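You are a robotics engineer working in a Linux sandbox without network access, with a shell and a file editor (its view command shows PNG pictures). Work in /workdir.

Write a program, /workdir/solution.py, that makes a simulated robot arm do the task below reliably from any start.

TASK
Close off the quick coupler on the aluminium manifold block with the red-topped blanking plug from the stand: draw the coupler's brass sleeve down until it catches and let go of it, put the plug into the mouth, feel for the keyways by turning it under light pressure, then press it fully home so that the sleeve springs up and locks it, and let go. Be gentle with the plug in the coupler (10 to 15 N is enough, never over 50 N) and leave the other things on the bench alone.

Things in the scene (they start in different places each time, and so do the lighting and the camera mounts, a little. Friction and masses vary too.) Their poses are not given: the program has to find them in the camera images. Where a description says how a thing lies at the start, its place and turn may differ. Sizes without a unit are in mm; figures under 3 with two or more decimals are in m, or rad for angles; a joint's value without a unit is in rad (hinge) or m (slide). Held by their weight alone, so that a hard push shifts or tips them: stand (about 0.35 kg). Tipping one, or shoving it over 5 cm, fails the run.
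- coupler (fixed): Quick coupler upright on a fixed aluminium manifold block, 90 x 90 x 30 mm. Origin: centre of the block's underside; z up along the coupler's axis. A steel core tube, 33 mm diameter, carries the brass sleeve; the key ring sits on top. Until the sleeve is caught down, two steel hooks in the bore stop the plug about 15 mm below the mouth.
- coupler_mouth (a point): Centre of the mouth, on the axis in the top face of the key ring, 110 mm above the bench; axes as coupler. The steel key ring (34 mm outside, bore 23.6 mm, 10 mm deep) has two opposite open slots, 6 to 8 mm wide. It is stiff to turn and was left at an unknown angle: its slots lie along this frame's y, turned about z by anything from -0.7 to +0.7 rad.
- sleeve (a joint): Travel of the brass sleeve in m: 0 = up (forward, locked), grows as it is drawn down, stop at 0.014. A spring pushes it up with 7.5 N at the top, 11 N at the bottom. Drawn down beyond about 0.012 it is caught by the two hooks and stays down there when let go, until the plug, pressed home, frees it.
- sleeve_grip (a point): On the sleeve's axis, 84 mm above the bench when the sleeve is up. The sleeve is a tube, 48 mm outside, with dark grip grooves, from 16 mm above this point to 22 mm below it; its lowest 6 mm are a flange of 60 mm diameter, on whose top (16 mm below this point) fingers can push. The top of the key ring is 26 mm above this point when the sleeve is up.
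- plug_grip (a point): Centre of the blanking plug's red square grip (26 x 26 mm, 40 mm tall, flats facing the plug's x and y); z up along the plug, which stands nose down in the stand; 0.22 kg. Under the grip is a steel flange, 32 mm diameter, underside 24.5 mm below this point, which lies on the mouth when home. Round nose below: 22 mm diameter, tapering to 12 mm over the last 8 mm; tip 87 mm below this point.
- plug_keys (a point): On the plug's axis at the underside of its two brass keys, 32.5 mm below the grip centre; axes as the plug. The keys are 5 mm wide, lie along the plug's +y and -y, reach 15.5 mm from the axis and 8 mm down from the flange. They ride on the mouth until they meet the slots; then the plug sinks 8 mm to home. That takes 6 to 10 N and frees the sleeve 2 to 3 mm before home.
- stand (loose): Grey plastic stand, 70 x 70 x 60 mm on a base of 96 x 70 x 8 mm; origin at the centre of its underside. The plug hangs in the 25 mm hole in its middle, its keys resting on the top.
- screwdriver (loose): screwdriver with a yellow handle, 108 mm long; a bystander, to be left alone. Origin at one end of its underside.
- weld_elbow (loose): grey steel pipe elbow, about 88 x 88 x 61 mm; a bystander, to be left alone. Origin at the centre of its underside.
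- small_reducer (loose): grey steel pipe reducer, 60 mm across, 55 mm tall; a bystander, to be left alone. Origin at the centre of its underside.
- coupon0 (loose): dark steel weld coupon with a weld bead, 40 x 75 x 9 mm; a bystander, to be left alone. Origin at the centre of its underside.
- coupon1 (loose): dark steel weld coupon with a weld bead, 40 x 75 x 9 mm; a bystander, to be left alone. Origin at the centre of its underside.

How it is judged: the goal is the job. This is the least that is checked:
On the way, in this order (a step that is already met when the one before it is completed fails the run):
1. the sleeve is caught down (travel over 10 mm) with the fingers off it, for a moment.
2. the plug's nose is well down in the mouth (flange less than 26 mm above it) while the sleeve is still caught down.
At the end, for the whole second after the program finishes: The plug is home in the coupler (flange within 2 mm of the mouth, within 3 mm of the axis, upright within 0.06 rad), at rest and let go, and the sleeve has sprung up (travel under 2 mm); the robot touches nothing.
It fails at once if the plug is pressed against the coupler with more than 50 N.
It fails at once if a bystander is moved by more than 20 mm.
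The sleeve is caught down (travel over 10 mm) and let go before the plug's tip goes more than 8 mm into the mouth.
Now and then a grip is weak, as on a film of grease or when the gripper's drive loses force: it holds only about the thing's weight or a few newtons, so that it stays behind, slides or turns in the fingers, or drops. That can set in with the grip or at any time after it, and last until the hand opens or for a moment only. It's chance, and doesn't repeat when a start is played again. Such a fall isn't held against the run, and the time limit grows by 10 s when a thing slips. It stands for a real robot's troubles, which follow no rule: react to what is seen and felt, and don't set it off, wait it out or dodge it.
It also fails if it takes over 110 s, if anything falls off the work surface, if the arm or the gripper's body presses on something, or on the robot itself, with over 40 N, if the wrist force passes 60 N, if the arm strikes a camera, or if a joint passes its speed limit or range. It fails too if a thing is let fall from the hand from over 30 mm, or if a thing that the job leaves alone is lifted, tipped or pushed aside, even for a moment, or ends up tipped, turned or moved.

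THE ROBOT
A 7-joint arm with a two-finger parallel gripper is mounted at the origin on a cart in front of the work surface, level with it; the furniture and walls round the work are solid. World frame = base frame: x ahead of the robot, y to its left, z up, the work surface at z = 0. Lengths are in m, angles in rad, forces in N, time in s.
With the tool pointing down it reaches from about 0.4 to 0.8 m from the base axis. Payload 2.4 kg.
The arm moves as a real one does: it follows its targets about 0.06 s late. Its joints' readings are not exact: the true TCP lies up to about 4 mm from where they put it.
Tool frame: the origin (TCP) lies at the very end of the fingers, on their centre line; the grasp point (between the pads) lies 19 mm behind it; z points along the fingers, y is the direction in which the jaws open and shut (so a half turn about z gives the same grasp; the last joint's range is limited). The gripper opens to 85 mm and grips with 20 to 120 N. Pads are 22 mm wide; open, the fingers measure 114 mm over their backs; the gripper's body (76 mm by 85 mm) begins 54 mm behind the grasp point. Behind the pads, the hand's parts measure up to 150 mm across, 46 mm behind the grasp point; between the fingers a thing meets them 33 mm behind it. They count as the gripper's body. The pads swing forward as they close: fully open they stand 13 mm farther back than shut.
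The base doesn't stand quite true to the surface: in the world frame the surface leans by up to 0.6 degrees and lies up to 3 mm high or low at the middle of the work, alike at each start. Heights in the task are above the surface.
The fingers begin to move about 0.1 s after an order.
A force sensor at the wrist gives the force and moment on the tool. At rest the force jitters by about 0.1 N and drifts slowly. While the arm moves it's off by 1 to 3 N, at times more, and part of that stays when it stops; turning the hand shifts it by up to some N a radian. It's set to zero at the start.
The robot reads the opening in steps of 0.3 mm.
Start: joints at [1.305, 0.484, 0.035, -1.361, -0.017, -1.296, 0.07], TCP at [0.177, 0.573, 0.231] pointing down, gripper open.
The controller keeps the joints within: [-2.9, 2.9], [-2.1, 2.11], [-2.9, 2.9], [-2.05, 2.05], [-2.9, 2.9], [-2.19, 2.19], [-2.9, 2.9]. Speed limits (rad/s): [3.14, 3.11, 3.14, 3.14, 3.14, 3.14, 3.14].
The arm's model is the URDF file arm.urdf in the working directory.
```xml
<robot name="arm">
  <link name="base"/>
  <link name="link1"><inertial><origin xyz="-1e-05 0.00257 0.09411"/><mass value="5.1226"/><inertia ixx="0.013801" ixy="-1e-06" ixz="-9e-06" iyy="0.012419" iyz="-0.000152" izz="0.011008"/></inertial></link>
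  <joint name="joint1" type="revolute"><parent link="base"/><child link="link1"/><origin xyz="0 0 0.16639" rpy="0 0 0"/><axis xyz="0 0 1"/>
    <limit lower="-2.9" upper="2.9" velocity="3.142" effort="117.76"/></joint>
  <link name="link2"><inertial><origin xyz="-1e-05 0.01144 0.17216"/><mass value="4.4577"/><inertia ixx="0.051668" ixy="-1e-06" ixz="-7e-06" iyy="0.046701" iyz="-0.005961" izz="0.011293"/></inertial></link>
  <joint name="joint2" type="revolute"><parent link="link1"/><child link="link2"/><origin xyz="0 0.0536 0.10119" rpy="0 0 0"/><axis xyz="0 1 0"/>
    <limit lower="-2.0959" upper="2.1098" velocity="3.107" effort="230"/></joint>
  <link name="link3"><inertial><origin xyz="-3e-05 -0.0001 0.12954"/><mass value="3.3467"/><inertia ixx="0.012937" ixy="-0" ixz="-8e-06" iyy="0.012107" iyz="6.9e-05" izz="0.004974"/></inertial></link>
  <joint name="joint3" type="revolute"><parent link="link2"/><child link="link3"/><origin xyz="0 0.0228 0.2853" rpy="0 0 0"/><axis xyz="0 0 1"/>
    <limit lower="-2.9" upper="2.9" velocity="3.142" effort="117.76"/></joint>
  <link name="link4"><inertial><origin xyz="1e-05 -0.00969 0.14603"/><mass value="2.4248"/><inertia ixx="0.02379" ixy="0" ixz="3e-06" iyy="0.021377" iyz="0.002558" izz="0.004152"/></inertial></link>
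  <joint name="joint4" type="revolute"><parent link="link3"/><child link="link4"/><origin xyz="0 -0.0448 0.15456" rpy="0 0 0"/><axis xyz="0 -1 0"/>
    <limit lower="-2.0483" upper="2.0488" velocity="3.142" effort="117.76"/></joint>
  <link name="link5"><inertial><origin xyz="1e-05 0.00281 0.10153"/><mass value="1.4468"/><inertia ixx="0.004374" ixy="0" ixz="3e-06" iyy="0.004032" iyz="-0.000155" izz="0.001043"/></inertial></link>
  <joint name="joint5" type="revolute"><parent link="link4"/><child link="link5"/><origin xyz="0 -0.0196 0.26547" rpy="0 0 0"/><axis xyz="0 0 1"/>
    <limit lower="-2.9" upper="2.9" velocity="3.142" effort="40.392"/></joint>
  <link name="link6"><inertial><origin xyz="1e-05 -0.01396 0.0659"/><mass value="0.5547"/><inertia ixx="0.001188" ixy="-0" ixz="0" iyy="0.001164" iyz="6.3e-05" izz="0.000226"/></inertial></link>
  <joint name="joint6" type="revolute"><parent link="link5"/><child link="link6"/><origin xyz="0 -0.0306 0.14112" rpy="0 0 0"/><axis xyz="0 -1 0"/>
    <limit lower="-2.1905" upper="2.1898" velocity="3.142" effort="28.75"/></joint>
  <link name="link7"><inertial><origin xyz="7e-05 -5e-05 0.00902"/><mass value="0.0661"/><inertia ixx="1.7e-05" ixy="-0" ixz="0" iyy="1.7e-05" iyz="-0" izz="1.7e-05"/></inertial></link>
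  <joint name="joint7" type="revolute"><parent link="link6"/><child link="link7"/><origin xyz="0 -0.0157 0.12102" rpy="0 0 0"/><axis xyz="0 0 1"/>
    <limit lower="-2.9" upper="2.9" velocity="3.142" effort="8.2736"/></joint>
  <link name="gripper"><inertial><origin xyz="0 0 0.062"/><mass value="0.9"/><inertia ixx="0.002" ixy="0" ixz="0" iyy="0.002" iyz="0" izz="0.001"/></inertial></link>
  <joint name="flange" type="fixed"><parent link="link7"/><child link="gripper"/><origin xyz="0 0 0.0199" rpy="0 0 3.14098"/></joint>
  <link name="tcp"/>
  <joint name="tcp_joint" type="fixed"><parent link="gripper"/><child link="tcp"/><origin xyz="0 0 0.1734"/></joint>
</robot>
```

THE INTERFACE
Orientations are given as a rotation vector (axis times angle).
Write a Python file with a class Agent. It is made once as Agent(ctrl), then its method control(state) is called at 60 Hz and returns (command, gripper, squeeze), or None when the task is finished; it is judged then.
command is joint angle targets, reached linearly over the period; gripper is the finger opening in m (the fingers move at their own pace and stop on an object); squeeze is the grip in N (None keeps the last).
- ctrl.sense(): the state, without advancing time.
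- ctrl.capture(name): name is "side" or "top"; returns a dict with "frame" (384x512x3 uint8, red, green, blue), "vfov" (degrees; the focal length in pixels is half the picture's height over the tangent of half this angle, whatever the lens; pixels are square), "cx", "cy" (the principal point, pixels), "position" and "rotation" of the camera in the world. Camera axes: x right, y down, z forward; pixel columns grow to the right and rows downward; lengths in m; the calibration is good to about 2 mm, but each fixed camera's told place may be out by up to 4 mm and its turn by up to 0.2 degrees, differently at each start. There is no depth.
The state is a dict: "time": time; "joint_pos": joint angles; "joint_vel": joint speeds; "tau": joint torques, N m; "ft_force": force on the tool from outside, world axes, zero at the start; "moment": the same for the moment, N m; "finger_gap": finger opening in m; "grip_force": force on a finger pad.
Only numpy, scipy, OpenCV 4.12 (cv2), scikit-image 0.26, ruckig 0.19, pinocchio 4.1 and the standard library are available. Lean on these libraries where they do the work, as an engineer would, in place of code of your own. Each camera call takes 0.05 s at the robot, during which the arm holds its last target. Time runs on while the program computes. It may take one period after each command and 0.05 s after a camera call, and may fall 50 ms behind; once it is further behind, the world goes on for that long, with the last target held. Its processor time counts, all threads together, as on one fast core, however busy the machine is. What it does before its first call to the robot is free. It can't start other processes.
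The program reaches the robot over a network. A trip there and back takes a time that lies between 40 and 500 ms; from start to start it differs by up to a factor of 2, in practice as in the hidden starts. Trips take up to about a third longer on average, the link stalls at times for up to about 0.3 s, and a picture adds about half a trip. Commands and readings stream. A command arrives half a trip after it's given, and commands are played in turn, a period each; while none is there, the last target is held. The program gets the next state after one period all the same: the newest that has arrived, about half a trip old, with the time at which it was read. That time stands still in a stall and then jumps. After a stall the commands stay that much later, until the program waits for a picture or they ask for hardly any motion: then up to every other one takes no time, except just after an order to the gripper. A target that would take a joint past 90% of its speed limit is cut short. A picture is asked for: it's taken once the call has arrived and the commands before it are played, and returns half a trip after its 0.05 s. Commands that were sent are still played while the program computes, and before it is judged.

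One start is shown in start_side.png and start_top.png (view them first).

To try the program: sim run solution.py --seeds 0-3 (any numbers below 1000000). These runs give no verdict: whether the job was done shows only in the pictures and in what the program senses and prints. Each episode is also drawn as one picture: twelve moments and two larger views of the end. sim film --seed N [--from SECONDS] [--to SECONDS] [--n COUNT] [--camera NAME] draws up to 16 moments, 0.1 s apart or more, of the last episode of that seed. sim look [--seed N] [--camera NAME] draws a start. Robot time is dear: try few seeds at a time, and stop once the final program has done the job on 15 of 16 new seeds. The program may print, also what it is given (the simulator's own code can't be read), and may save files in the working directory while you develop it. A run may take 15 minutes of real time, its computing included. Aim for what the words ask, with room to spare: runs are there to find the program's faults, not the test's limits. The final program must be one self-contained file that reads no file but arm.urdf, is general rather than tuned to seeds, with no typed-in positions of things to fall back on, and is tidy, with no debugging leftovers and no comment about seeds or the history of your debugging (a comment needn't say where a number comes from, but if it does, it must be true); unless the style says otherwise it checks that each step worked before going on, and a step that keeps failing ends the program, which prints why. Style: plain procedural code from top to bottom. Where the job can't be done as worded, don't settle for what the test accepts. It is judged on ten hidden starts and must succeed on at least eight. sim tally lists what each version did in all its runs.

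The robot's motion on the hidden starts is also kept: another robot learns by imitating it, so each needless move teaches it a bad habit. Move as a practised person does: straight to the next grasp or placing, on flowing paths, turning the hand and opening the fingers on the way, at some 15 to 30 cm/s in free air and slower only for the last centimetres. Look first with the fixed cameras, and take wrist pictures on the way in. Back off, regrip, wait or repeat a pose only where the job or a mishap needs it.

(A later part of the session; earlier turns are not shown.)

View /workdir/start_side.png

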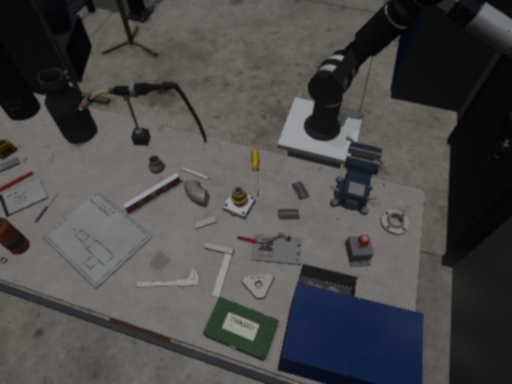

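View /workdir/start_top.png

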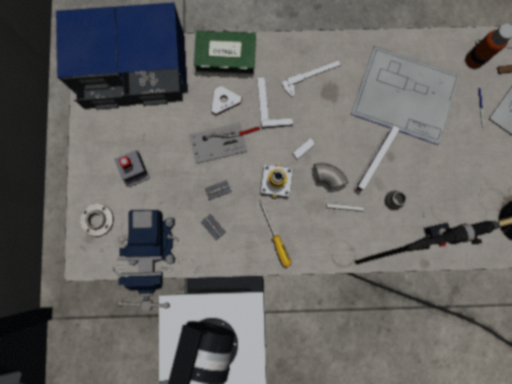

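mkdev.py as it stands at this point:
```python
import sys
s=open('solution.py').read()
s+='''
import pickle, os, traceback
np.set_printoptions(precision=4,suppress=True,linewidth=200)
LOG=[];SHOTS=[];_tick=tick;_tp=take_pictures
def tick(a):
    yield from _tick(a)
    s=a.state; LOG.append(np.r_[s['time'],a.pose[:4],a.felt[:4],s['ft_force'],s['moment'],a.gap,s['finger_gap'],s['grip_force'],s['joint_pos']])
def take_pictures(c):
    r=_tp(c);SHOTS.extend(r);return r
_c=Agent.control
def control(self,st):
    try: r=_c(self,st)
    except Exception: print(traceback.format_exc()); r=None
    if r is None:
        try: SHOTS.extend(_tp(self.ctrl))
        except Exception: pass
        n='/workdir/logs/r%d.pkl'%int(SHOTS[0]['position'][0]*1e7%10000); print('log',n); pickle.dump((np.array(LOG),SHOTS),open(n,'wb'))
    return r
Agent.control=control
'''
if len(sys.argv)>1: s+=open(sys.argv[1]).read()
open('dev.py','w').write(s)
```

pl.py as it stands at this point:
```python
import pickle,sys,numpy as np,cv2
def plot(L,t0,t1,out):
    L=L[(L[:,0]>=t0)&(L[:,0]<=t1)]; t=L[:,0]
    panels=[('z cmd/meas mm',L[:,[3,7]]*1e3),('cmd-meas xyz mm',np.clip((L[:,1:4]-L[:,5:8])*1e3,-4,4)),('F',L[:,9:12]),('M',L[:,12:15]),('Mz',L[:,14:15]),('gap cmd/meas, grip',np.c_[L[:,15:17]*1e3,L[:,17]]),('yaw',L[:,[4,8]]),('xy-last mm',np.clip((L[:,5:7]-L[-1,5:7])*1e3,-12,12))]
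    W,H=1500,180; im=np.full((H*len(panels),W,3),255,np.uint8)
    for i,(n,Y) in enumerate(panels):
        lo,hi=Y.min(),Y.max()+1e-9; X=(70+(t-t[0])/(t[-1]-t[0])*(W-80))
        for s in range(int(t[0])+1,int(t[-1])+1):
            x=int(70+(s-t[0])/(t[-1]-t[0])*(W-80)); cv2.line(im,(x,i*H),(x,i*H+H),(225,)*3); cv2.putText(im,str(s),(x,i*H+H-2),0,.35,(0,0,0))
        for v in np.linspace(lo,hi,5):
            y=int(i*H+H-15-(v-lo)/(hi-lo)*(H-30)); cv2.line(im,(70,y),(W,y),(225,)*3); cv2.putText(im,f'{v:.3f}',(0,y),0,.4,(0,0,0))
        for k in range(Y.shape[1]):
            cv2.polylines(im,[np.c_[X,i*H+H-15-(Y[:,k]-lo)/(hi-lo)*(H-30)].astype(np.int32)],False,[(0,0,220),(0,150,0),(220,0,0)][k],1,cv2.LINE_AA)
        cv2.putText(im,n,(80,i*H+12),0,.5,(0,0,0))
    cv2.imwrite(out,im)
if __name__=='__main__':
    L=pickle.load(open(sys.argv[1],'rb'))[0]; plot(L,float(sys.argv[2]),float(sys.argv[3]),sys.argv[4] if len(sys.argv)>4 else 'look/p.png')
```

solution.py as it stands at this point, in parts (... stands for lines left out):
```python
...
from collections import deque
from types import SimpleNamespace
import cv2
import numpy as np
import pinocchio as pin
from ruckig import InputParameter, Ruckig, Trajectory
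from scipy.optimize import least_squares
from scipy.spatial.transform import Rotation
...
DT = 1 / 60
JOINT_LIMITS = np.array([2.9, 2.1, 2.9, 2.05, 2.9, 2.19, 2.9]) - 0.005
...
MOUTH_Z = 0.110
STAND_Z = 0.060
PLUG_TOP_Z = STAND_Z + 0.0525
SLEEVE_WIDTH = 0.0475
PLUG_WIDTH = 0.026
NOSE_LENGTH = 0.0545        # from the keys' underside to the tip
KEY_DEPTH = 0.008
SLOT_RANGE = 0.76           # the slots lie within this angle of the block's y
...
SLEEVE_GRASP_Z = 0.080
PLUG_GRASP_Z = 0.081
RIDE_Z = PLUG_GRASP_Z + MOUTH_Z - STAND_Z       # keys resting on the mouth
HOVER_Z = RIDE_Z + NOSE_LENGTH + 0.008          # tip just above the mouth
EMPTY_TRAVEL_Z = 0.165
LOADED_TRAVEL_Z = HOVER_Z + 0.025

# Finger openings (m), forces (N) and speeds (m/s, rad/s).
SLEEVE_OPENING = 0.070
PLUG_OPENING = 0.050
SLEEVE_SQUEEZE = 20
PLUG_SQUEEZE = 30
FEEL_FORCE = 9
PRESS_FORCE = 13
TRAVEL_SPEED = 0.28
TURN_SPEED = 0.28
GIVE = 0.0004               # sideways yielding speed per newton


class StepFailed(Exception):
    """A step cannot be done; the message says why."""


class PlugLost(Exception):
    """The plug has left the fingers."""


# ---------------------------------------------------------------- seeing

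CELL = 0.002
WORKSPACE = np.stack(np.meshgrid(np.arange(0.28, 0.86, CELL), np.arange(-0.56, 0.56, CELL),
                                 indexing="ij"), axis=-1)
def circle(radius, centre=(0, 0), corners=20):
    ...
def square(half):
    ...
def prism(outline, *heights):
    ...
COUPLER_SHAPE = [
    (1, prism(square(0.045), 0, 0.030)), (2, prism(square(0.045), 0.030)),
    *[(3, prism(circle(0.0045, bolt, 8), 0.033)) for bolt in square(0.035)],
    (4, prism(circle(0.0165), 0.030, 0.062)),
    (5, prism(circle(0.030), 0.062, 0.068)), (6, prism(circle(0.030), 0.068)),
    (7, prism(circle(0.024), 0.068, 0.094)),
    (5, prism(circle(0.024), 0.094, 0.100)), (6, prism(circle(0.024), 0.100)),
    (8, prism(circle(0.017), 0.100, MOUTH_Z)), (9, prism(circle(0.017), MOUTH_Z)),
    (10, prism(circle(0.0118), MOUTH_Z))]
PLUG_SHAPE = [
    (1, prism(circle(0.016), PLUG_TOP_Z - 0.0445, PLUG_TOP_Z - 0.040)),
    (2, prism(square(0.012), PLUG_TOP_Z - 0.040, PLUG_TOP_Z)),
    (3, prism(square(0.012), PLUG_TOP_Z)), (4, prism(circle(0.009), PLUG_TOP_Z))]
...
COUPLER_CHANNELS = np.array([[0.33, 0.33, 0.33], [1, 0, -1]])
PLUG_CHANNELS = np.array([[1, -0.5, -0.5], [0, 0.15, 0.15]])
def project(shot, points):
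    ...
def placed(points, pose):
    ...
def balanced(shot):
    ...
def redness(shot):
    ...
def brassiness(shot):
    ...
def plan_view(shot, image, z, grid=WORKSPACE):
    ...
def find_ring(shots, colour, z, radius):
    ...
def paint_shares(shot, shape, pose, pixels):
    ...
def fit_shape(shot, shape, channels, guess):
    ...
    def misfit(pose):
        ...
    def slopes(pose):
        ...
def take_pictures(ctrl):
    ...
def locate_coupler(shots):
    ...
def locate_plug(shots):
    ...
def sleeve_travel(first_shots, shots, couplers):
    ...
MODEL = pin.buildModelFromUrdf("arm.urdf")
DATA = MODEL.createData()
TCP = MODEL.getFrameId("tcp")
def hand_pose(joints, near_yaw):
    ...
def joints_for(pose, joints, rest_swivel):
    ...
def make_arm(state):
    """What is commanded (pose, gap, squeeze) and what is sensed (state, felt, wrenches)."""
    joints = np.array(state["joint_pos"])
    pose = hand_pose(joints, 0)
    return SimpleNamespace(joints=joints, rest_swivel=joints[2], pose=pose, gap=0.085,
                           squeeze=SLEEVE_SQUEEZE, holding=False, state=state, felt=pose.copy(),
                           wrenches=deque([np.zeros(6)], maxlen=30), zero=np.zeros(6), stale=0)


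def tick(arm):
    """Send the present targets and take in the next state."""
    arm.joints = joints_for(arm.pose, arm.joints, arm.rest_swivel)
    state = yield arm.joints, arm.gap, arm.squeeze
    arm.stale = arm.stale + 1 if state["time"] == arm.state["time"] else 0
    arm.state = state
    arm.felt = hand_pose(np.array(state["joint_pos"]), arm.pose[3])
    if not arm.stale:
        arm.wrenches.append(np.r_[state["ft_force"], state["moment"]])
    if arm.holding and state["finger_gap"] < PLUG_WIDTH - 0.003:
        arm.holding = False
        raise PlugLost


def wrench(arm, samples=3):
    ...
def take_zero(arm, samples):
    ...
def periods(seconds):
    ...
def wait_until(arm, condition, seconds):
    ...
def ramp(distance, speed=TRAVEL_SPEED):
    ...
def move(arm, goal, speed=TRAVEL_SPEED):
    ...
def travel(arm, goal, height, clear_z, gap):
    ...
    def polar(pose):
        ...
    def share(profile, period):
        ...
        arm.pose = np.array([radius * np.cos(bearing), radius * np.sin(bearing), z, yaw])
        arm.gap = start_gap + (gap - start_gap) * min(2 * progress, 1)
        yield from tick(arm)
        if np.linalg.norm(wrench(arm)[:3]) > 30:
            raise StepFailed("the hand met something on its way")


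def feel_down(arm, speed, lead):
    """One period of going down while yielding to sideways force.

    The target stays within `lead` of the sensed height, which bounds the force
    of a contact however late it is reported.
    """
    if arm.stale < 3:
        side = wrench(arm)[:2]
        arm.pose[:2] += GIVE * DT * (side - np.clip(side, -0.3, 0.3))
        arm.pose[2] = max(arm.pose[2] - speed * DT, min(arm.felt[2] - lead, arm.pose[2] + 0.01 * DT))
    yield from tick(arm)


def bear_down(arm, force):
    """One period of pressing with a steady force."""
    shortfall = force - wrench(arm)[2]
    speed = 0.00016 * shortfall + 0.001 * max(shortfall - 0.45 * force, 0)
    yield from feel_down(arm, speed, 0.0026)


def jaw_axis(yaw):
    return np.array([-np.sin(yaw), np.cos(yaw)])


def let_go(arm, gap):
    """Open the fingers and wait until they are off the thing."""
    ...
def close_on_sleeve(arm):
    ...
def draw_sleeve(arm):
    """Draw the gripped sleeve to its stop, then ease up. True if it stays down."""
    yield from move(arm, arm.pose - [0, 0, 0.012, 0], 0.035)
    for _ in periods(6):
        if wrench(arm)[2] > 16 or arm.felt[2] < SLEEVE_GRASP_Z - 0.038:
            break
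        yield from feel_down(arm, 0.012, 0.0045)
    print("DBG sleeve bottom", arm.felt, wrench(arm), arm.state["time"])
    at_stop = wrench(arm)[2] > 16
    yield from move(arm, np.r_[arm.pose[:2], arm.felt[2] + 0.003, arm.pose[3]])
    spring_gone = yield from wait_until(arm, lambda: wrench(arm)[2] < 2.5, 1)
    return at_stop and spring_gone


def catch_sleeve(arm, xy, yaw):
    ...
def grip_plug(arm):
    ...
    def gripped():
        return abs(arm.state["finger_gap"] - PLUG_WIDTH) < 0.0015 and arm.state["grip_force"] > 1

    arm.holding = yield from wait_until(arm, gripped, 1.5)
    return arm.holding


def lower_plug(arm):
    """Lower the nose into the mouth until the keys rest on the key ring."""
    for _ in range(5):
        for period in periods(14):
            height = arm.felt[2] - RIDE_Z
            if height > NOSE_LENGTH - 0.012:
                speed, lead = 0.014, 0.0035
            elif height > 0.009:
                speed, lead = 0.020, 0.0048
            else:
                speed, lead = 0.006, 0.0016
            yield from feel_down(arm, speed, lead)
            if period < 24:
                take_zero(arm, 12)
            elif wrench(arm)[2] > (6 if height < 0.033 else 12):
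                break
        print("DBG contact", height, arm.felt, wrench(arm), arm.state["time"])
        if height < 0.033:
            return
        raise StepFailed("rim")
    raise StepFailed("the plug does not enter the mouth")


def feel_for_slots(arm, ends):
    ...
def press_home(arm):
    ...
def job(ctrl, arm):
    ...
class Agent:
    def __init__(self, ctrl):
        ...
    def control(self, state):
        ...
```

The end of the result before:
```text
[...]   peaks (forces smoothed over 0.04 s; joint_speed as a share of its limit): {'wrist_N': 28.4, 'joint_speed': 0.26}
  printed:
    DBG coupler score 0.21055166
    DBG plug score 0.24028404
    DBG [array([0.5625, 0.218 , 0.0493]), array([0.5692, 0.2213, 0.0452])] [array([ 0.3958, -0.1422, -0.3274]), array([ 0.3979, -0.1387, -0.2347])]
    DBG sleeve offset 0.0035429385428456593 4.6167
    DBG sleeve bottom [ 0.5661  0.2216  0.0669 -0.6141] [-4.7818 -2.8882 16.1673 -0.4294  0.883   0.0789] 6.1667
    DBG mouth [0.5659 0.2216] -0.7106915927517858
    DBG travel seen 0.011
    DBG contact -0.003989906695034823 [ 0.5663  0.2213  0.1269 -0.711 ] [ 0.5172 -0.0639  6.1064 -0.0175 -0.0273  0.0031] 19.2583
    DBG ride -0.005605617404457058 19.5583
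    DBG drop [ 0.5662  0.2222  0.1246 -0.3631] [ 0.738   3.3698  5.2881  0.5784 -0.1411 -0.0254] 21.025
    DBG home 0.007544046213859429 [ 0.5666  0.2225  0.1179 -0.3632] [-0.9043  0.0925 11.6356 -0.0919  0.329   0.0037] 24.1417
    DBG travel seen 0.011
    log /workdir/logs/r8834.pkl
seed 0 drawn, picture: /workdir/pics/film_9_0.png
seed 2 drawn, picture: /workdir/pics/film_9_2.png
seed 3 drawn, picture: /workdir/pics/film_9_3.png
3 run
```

```bash
cd /workdir; sed -i "s/('z cmd\/meas mm',L\[:,\[3,7\]\]\*1e3)/('z cmd\/meas mm',np.minimum(L[:,[3,7]],float(os.environ.get('ZM',1)))*1e3)/; s/^import pickle/import os,pickle/" pl.py; ZM=.14 python3 pl.py logs/r7545.pkl 19.5 31 look/p.png;  ZM=.14 python3 pl.py logs/r8834.pkl 18 27 look/p2.png; python3 pl.py logs/r3708.pkl 0 31 look/p3.png
```

View /workdir/look/p.png

View /workdir/look/p2.png

View /workdir/look/p3.png

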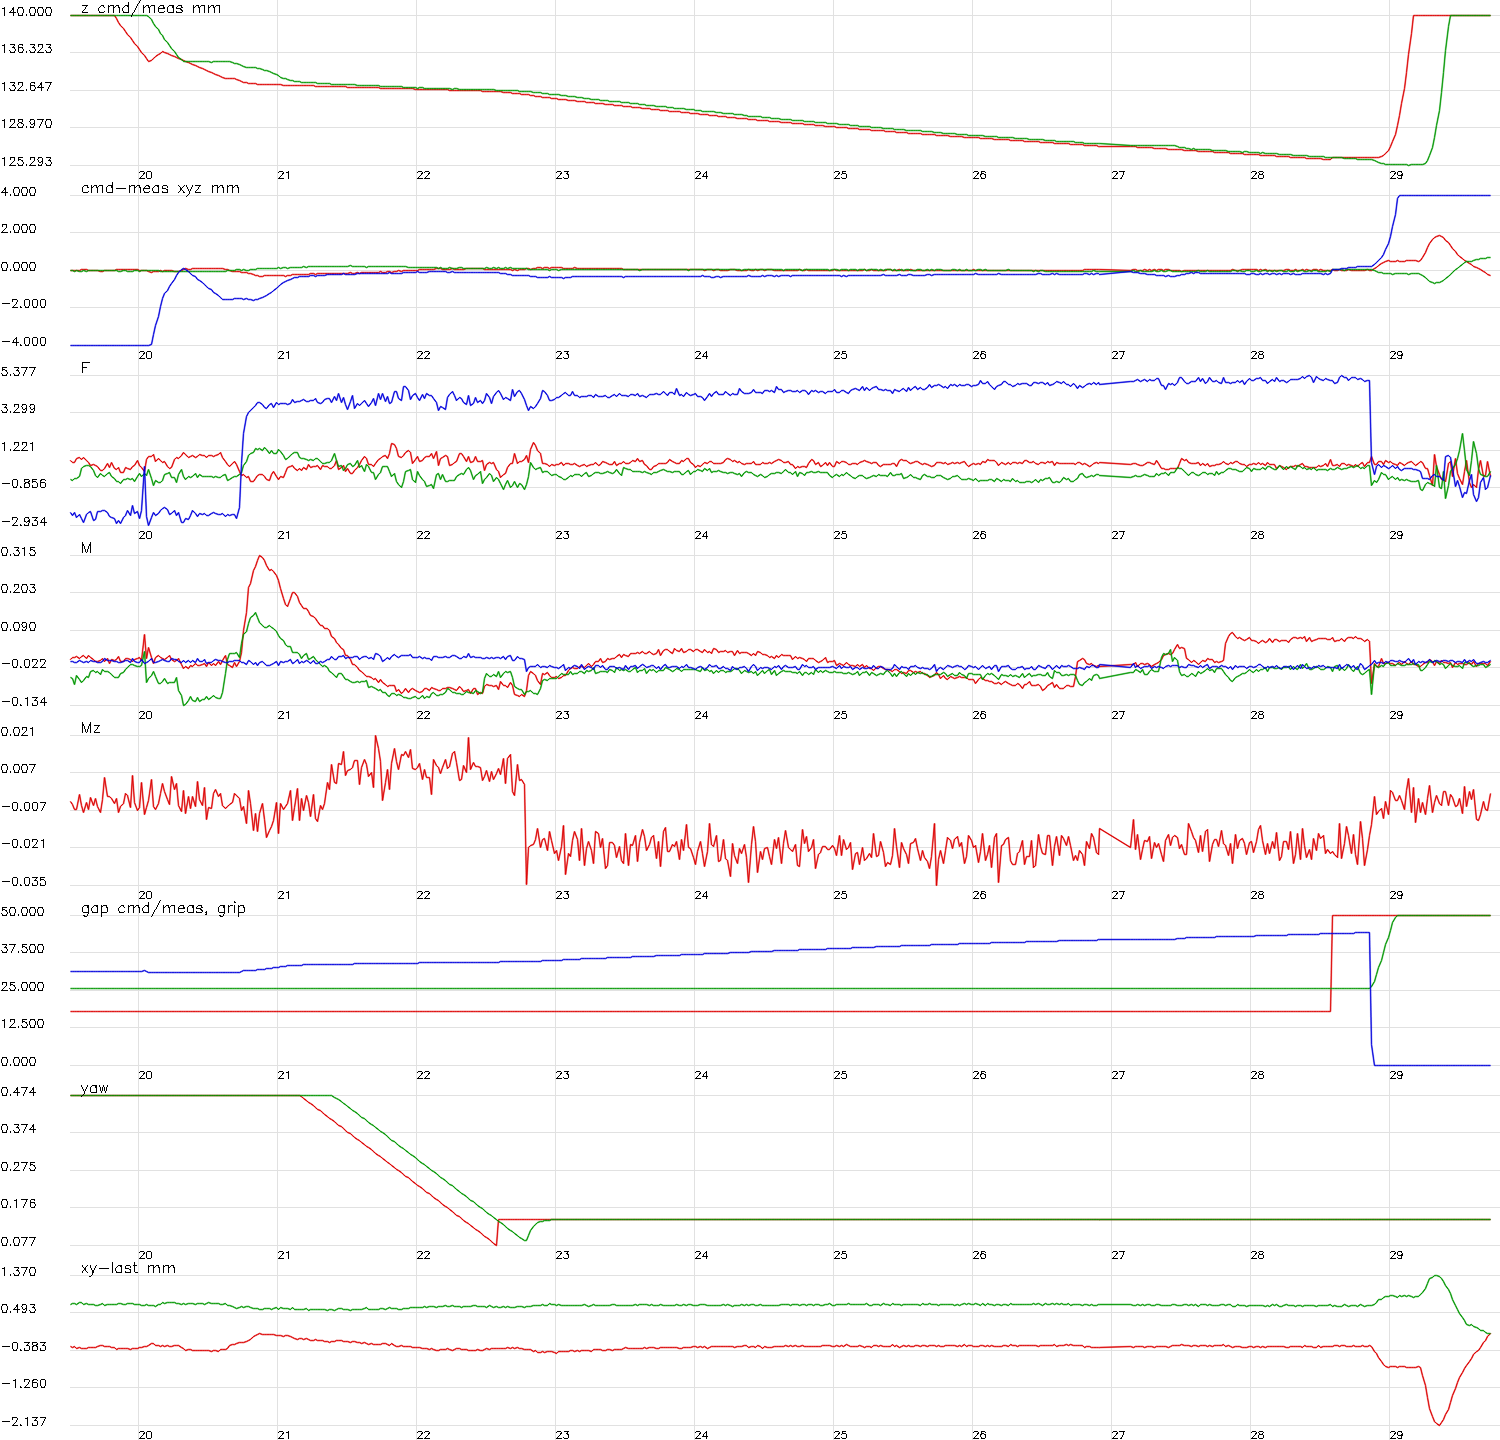

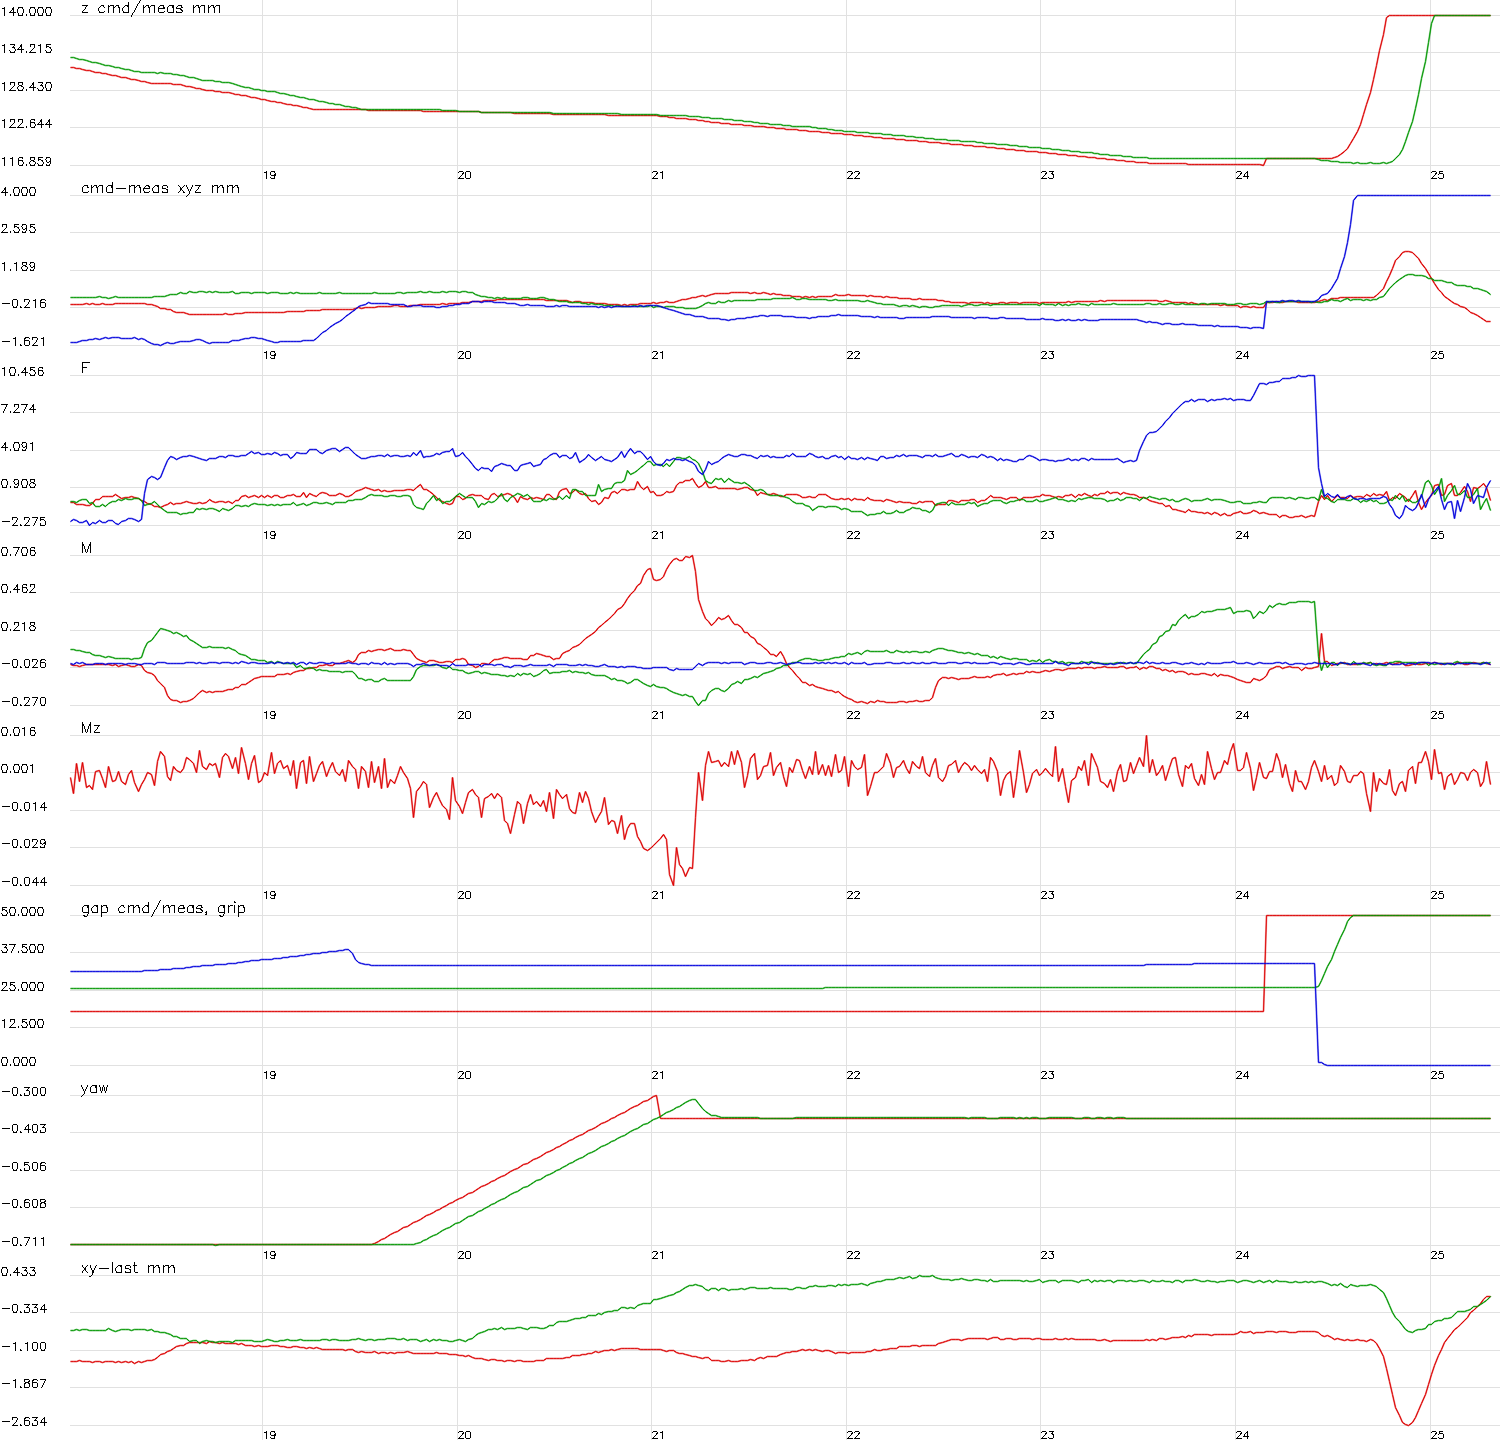

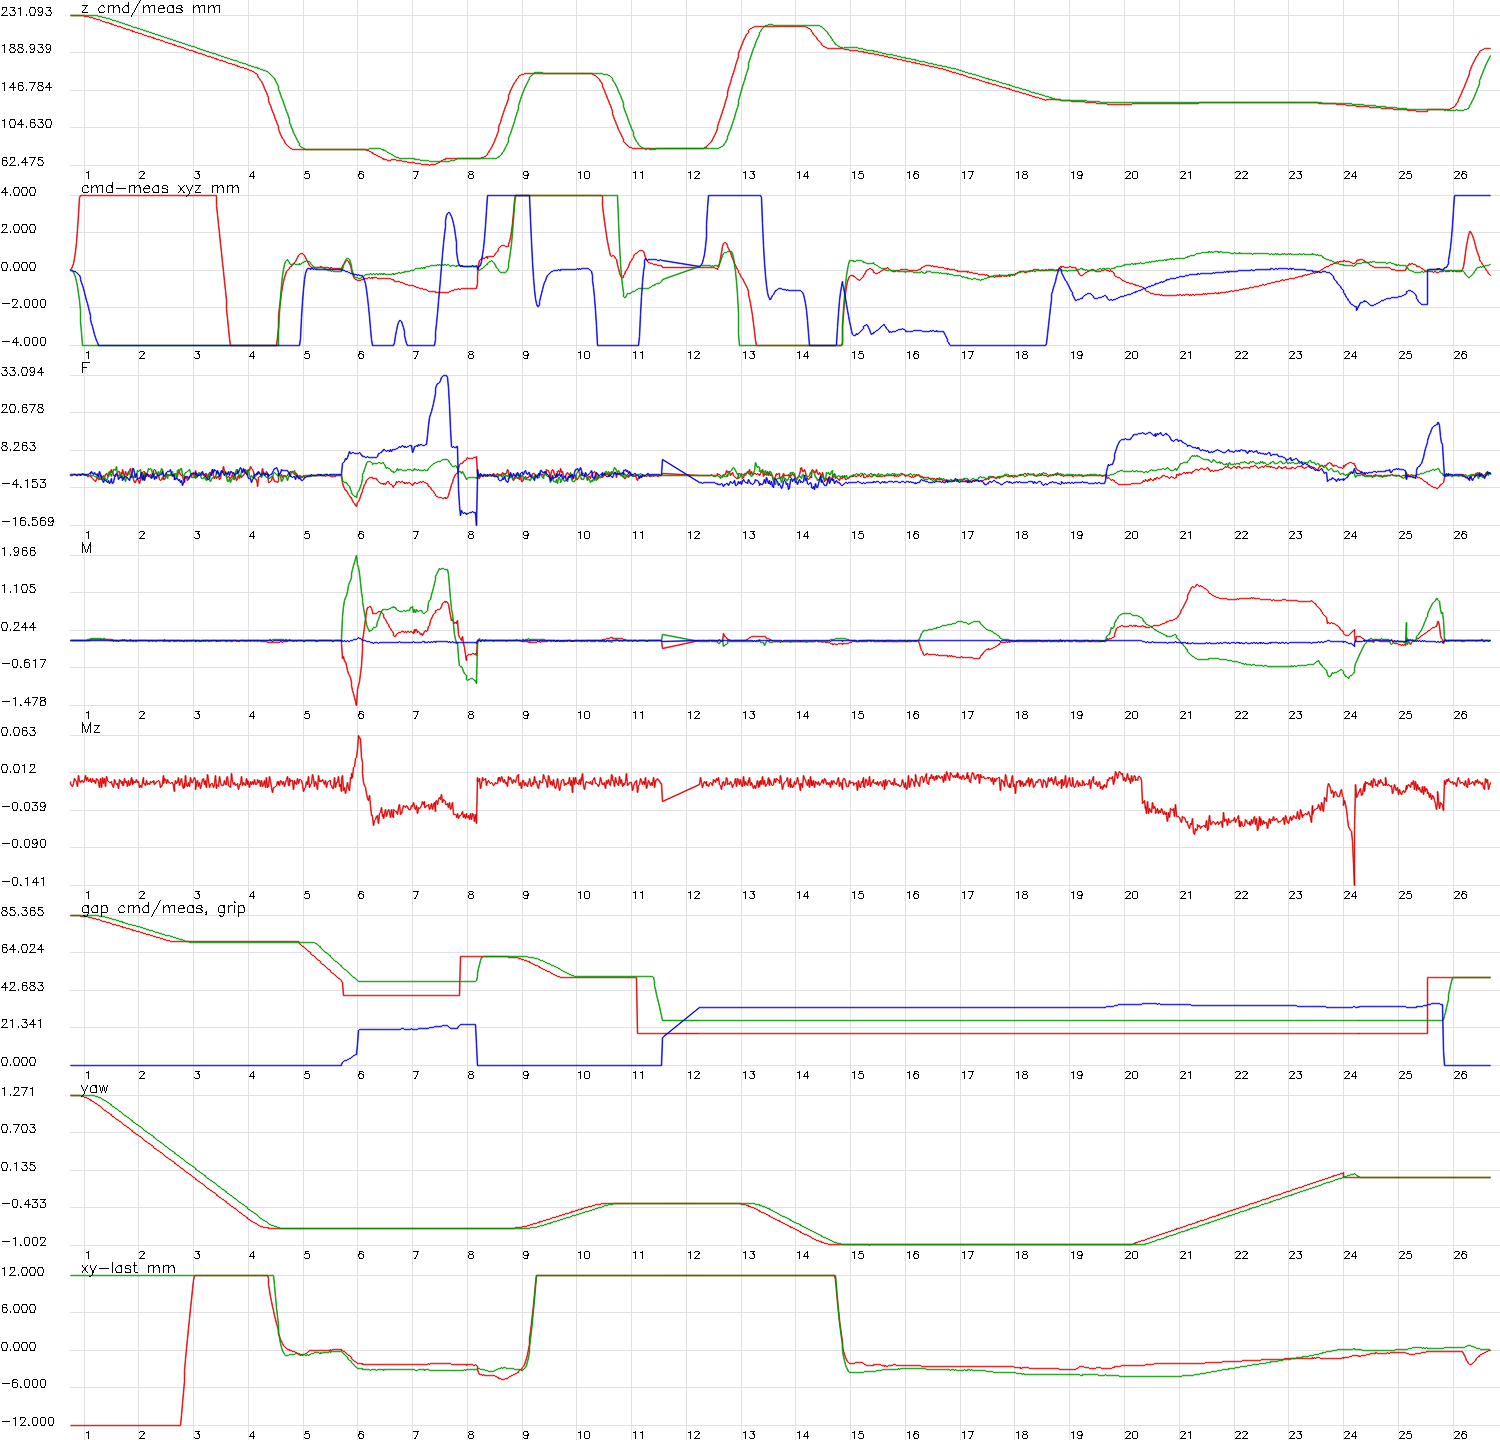

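```bash
cd /workdir; python3 - <<'E'
s=open('solution.py').read()
def sub(a,b,new):
    global s
    i=s.index(a); j=s.index(b,i); s=s[:i]+new+s[j:]
s=s.replace("FEEL_FORCE = 9\nPRESS_FORCE = 13","FEEL_FORCE = 10.5\nPRESS_FORCE = 13.5")
s=s.replace('''class PlugLost(Exception):
    """The plug has left the fingers."""''','''class PlugSlipped(Exception):
    """The plug has left the fingers, or has turned in them."""''')
s=s.replace('''    if arm.holding and state["finger_gap"] < PLUG_WIDTH - 0.003:
        arm.holding = False
        raise PlugLost''','''    if arm.holding and abs(state["finger_gap"] - PLUG_WIDTH) > 0.003:
        arm.holding = False
        raise PlugSlipped''')
s=s.replace('''    arm.joints = joints_for(arm.pose, arm.joints, arm.rest_swivel)
''','''    arm.joints = joints_for(arm.pose, arm.joints, arm.rest_swivel)
    arm.stride, arm.sent = arm.pose - arm.sent, arm.pose.copy()
''').replace("felt=pose.copy(),","felt=pose.copy(), sent=pose.copy(), stride=0 * pose,")
sub("def feel_down","def jaw_axis",'''def brake(arm):
    """Come smoothly to rest from the present motion."""
    stride = arm.stride.copy()
    for share in np.linspace(1, 0, 15):
        arm.pose = arm.pose + share * stride
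        yield from tick(arm)


def feel_down(arm, speed, lead):
    """One period of going down while yielding to sideways force.

    The target runs no more than `lead` ahead of the sensed height, which bounds
    the force of a contact however late it is reported.
    """
    if arm.stale < 3:
        side = wrench(arm)[:2]
        arm.pose[:2] += GIVE * DT * (side - np.clip(side, -0.3, 0.3))
        arm.pose[2] -= min(speed * DT, max(arm.pose[2] - arm.felt[2] + lead, 0))
    yield from tick(arm)


def bear_down(arm, force):
    """One period of pressing with a steady force, following briskly if the support gives way."""
    shortfall = force - wrench(arm)[2]
    speed = 0.00016 * shortfall + 0.002 * max(shortfall - 2, 0)
    yield from feel_down(arm, min(speed, 0.007), 0.0018)


''')
s=s.replace('''    yield from move(arm, np.r_[arm.pose[:2], arm.felt[2] + 0.003, arm.pose[3]])''','''    yield from move(arm, np.r_[arm.pose[:2], arm.felt[2] + 0.002, arm.pose[3]])''')
s=s.replace("if wrench(arm)[2] > 16 or arm","if wrench(arm)[2] > 15 or arm").replace("at_stop = wrench(arm)[2] > 16","at_stop = wrench(arm)[2] > 15").replace("0.012, 0.0045)","0.012, 0.004)")
sub("def lower_plug","class Agent",'''def lower_plug(arm, ride_z):
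    """Lower the nose into the mouth until the keys rest on the key ring."""
    aim = arm.pose.copy()
    along, across = np.array([np.cos(aim[3]), np.sin(aim[3])]), jaw_axis(aim[3])
    for offset in (along, -along, across, -across, 2 * along, -2 * along, None):
        start_z = arm.pose[2]
        for period in periods(15):
            # Slow where the taper meets the mouth, and slower still before the keys do.
            height = arm.pose[2] - ride_z
            speed = np.interp(height, [0.004, 0.009, 0.038, 0.044], [0.0055, 0.019, 0.019, 0.014])
            lead = np.interp(height, [0.002, 0.007, 0.038, 0.044], [0.0016, 0.0045, 0.0045, 0.0035])
            yield from feel_down(arm, speed, lead)
            if period < 24 and start_z == aim[2]:
                take_zero(arm, 12)
            elif wrench(arm)[2] > (8 if height < 0.033 else 13):
                break
        print("DBG contact", arm.felt[2] - ride_z, arm.felt, wrench(arm), arm.state["time"])
        if arm.felt[2] - ride_z < 0.033:
            return
        if offset is None:
            raise StepFailed("the plug does not enter the mouth")
        print("The tip met the rim; trying beside it.")
        clear_z = max(arm.felt[2], ride_z + NOSE_LENGTH + 0.002) + 0.003
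        yield from move(arm, np.r_[arm.pose[:2], clear_z, aim[3:]])
        yield from move(arm, np.r_[aim[:2] + 0.006 * offset, clear_z, aim[3:]])
        yield from wait_until(arm, lambda: wrench(arm)[2] < 3, 1)


def press_until_still(arm, force):
    """Press until the hand goes no farther, yielding to any twist from the slots."""
    heights = deque(maxlen=10)
    for _ in periods(8):
        twist = wrench(arm)[5]
        arm.pose[3] += np.clip(0.8 * (twist - np.clip(twist, -0.1, 0.1)), -0.15, 0.15) * DT
        yield from bear_down(arm, force)
        if not arm.stale:
            heights.append(arm.felt[2])
        if len(heights) == heights.maxlen and np.ptp(heights) < 0.0003 and wrench(arm)[2] > force - 1.5:
            return
    raise StepFailed("the plug finds no support in the coupler")


def feel_for_slots(arm, ends):
    """Turn under light pressure towards each yaw in `ends`, until the hand sinks or is checked.

    Ends that are reached are taken off the list.
    """
    ride = arm.felt[2]
    print("DBG ride", ride - RIDE_Z, arm.state["time"])
    while ends:
        way = np.sign(ends[0] - arm.pose[3])
        for _ in periods(30):
            if arm.felt[2] < ride - 0.0012 or way * wrench(arm)[5] < -0.2:
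                print("DBG drop", arm.felt, wrench(arm), arm.state["time"])
                return
            if way * (ends[0] - arm.pose[3]) <= 0 or -way * arm.joints[6] > JOINT_LIMITS[6] - 0.05:
                break
            # The pressure fades as the keys reach the slots: ease off the turn with it.
            if way * (arm.pose[3] - arm.felt[3]) < 0.08:
                arm.pose[3] += way * TURN_SPEED * DT * np.interp(wrench(arm)[2], [5, 8], [0.2, 1])
            yield from bear_down(arm, FEEL_FORCE)
        ends.pop(0)
    raise StepFailed("the keys do not find the slots")


def lock_plug(arm, ends, sleeve_is_up):
    """Find the slots and press the plug home, until the sleeve is seen to be up."""
    yield from press_until_still(arm, FEEL_FORCE)
    for _ in range(4):
        yield from feel_for_slots(arm, ends)
        z = arm.felt[2]
        yield from press_until_still(arm, PRESS_FORCE)
        print("DBG home", z - arm.felt[2], arm.felt, wrench(arm), arm.state["time"])
        if sleeve_is_up():
            return
        print("The hand sank but the sleeve is still down; feeling on.")
        yield from tick(arm)
    raise StepFailed("the sleeve does not spring up")


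def regrip_in_coupler(arm):
    """Open, and take hold again of the plug where it stands in the mouth."""
    yield from let_go(arm, PLUG_OPENING)
    yield from move(arm, np.r_[arm.pose[:2], RIDE_Z, arm.pose[3]], 0.1)
    if not (yield from grip_plug(arm)):
        raise StepFailed("the plug is not in the mouth")


# ---------------------------------------------------------------- the job

def job(ctrl, arm):
    first_shots = take_pictures(ctrl)
    couplers, plugs = locate_coupler(first_shots), locate_plug(first_shots)
    if couplers is None or plugs is None:
        raise StepFailed("the cameras do not find both the coupler and the plug")
    print("DBG", np.r_[couplers].ravel(), np.r_[plugs].ravel())

    def sleeve_is_up():
        t = sleeve_travel(first_shots, take_pictures(ctrl), couplers)
        print("DBG travel seen", t)
        return t < 0.005

    # The top camera sees best how the two lie to each other; the side camera evens out its offset.
    shift = 0.4 * np.mean([(side - top)[:2] for top, side in (couplers, plugs)], axis=0)
    block_yaw = couplers[0][2]
    side = 1 if plugs[0][2] > block_yaw else -1
    entry_yaw = block_yaw + side * SLOT_RANGE
    ends = [entry_yaw - side * (np.pi + 0.1), entry_yaw + side * 0.8]

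    # Gripping the sleeve with the jaws as they will be at the entry centres the plug along them.
    mouth = yield from catch_sleeve(arm, couplers[0][:2] + shift,
                                    np.clip(0.75 * entry_yaw + 0.25 * plugs[0][2], -0.75, 0.75))
    shift = mouth - couplers[0][:2]
    print("DBG mouth", mouth, entry_yaw)

    grasp = np.r_[plugs[0][:2] + shift, PLUG_GRASP_Z, plugs[0][2]]
    for _ in range(3):
        yield from travel(arm, grasp, EMPTY_TRAVEL_Z, MOUTH_Z + 0.012, PLUG_OPENING)
        if not (yield from grip_plug(arm)):
            raise StepFailed("no grip")
        try:
            yield from travel(arm, np.r_[mouth, HOVER_Z, entry_yaw], LOADED_TRAVEL_Z,
                              PLUG_GRASP_Z + NOSE_LENGTH + 0.015, arm.gap)
            break
        except PlugSlipped:
            at = arm.felt.copy()
            print("DBG lost", at, arm.state["time"])
            yield from brake(arm)
            if np.linalg.norm(at[:2] - grasp[:2]) > 0.005:
                yield from travel(arm, np.r_[0.3, 0.5, 0.25, 1], 0.25, 0, PLUG_OPENING)
                raise StepFailed("dropped")
    try:
        yield from lower_plug(arm, RIDE_Z)
    except PlugSlipped:
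        print("DBG lost in mouth", arm.felt, arm.state["time"])
        yield from regrip_in_coupler(arm)
    for _ in range(3):
        try:
            yield from lock_plug(arm, ends, sleeve_is_up)
            break
        except PlugSlipped:
            print("DBG twisted", arm.felt, arm.state["time"])
            yield from regrip_in_coupler(arm)
    arm.pose = arm.felt.copy()
    yield from let_go(arm, PLUG_OPENING)
    yield from move(arm, np.r_[arm.pose[:2], HOVER_Z, arm.pose[3]])


''')
open('solution.py','w').write(s)
E
python3 mkdev.py; sim run dev.py --seeds 10-15 | grep -v -e score -e drawn
```

```text
seed 10: stopped at 10.75 s: the force at the wrist passed 60 N (10.75 s, 0.19 s of it while the program computed)
  peaks (forces smoothed over 0.04 s; joint_speed as a share of its limit): {'wrist_N': 60.89, 'joint_speed': 0.16}
  printed:
    DBG [ 0.5204 -0.1532 -0.2089  0.5223 -0.1494 -0.2184] [0.5715 0.2247 0.4824 0.5707 0.2284 0.4461]
    DBG sleeve offset -0.0010282750452050094 5.8
    DBG sleeve bottom [ 0.5209 -0.1522  0.0661  0.5353] [-5.4154  1.5413 17.0635  0.2655  1.0359  0.0072] 7.1667
    The sleeve did not catch; drawing it again.
    DBG sleeve offset 0.0004947649247010219 9.95
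    DBG sleeve bottom [ 0.5211 -0.1522  0.0772  0.5325] [-12.0447   5.6223  49.9343   1.2562   2.3673   0.0697] 10.65
seed 11: ran (28.17 s, 0.17 s of it while the program computed)
  peaks (forces smoothed over 0.04 s; joint_speed as a share of its limit): {'wrist_N': 30.24, 'joint_speed': 0.23}
  printed:
    DBG [ 0.4552 -0.2038 -0.275   0.4681 -0.2045 -0.2773] [ 0.5756  0.2998 -0.0567  0.5848  0.3014 -0.1426]
    DBG sleeve offset 0.003152246828411451 5.8417
    DBG sleeve bottom [ 0.4589 -0.2013  0.0667  0.3498] [-4.0801  1.2799 18.8489  0.4549  0.7577  0.0501] 7.325
    DBG mouth [ 0.4588 -0.2013] 0.48497142164420437
    DBG contact 0.00273790334191526 [ 0.4609 -0.2011  0.1337  0.4852] [-1.559   0.9386  8.6924  0.1825  0.3221 -0.0018] 19.375
    DBG ride 0.00264740690268353 19.5417
    DBG drop [ 0.46   -0.2003  0.1324 -0.5491] [ 1.7289 -0.54    1.3291 -0.1972 -0.3855 -0.0003] 23.575
    DBG home 0.0065827596135170086 [ 0.4602 -0.2001  0.1258 -0.5612] [-1.3343  1.1495 12.8193  0.122   0.1245 -0.0048] 24.5917
    DBG travel seen 0.0
    log /workdir/logs/r6208.pkl
seed 12: ran (26.26 s, 0.15 s of it while the program computed)
  peaks (forces smoothed over 0.04 s; joint_speed as a share of its limit): {'wrist_N': 15.76, 'joint_speed': 0.18}
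  printed:
    DBG [ 0.6236  0.2073 -0.1935  0.6241  0.2057 -0.1598] [ 0.4367 -0.1903 -0.735   0.4365 -0.1932 -0.7776]
    DBG sleeve offset -0.001019081336950433 4.9833
    DBG sleeve bottom [ 0.6235  0.206   0.0662 -0.7484] [-2.0253 -1.2968 15.2786 -0.364   0.6505 -0.0635] 7.2167
    DBG mouth [0.6233 0.206 ] -0.9535496540168349
    DBG contact -0.001589194304697672 [ 0.6218  0.2073  0.1294 -0.9538] [-1.6295 -0.5414  8.391  -0.1412  0.3907  0.0059] 19.55
    DBG ride -0.0016346450953956537 19.7167
    DBG drop [ 0.6215  0.2072  0.1281 -0.5859] [ 1.2893 -0.068   2.5108  0.0514 -0.3985  0.0187] 21.25
    DBG home 0.0066507146631358816 [ 0.6215  0.2075  0.1215 -0.5458] [-0.4116  0.1437 12.1812 -0.0501  0.0822 -0.0008] 22.5167
    DBG travel seen 0.0
    log /workdir/logs/r490.pkl
seed 13: ran (33.32 s, 0.16 s of it while the program computed)
  peaks (forces smoothed over 0.04 s; joint_speed as a share of its limit): {'wrist_N': 49.32, 'joint_speed': 0.17}
  printed:
    DBG [ 0.6004  0.2226 -0.05    0.5981  0.2233 -0.0592] [ 0.4793 -0.0387  0.4813  0.4719 -0.039   0.415 ]
    DBG sleeve offset 0.0036320604707785523 4.3833
    DBG sleeve bottom [0.5967 0.2252 0.0673 0.6564] [-0.1928 -0.4086 10.0328  0.0752  0.1871  0.1385] 11.2333
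    The sleeve did not catch; drawing it again.
    DBG sleeve offset -0.0001325095883989324 13.15
    DBG sleeve bottom [0.5974 0.2254 0.0775 0.653 ] [-11.2376  -0.96    39.9243  -0.1265   2.1741   0.0538] 13.8
    DBG mouth [0.5966 0.2251] 0.70999938123717
    DBG contact -0.0008494211374056593 [0.5969 0.2251 0.1302 0.71  ] [-1.7554 -0.4873  8.2837 -0.0734  0.3172 -0.0059] 24.8667
    DBG ride -0.000904333491130227 25.0333
    DBG drop [ 0.5961  0.2253  0.1289 -0.2915] [ 3.2019 -0.3976  1.6446 -0.0689 -0.7455 -0.0162] 28.8667
    DBG home 0.006711867530596022 [ 0.5964  0.2257  0.1222 -0.3005] [ 1.2151 -1.7956 12.2916 -0.3964 -0.3512 -0.0496] 29.9167
    DBG travel seen 0.001
    log /workdir/logs/r3492.pkl
seed 14: ran (25.41 s, 0.17 s of it while the program computed)
  peaks (forces smoothed over 0.04 s; joint_speed as a share of its limit): {'wrist_N': 19.15, 'joint_speed': 0.17}
  printed:
    DBG [ 0.6187  0.2396  0.2228  0.626   0.232  -0.3923] [ 0.4863 -0.0941  0.2712  0.4918 -0.1014  0.2588]
    DBG sleeve offset 0.0020691632461801186 4.7
    DBG sleeve bottom [0.6204 0.2379 0.0666 0.751 ] [-2.4278 -2.9489 15.1773 -0.4386  0.5477  0.0319] 6.9333
    DBG mouth [0.6202 0.2378] 0.9828311148888009
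    DBG contact -0.0014441479512862787 [0.6204 0.2379 0.1296 0.9828] [-1.5441  0.049   8.007  -0.0494  0.3668 -0.0073] 18.6333
    DBG ride -0.0014529930508713207 18.8
    DBG drop [0.62   0.2379 0.1283 0.6279] [ 2.0824  0.6206  1.4912  0.1338 -0.3311 -0.048 ] 20.2833
    DBG home 0.006753993080308079 [0.6199 0.2385 0.1216 0.5816] [-0.3206 -0.3854 12.1949 -0.1904  0.0466 -0.003 ] 21.6833
    DBG travel seen 0.001
    log /workdir/logs/r6525.pkl
seed 15: stopped at 10.47 s: the force at the wrist passed 60 N (10.47 s, 0.16 s of it while the program computed)
  peaks (forces smoothed over 0.04 s; joint_speed as a share of its limit): {'wrist_N': 60.42, 'joint_speed': 0.16}
  printed:
    DBG [ 0.4526 -0.1553 -0.2767  0.4542 -0.1542 -0.2854] [ 0.4798  0.1872 -0.0439  0.4812  0.1875 -0.0457]
    DBG sleeve offset -0.0014714686019070607 5.65
    DBG sleeve bottom [ 0.4536 -0.1559  0.0662  0.3505] [-4.6622  4.1752 16.7727  0.706   0.7696 -0.0308] 6.9333
    The sleeve did not catch; drawing it again.
    DBG sleeve offset 0.0003784611805224063 9.75
6 run
```

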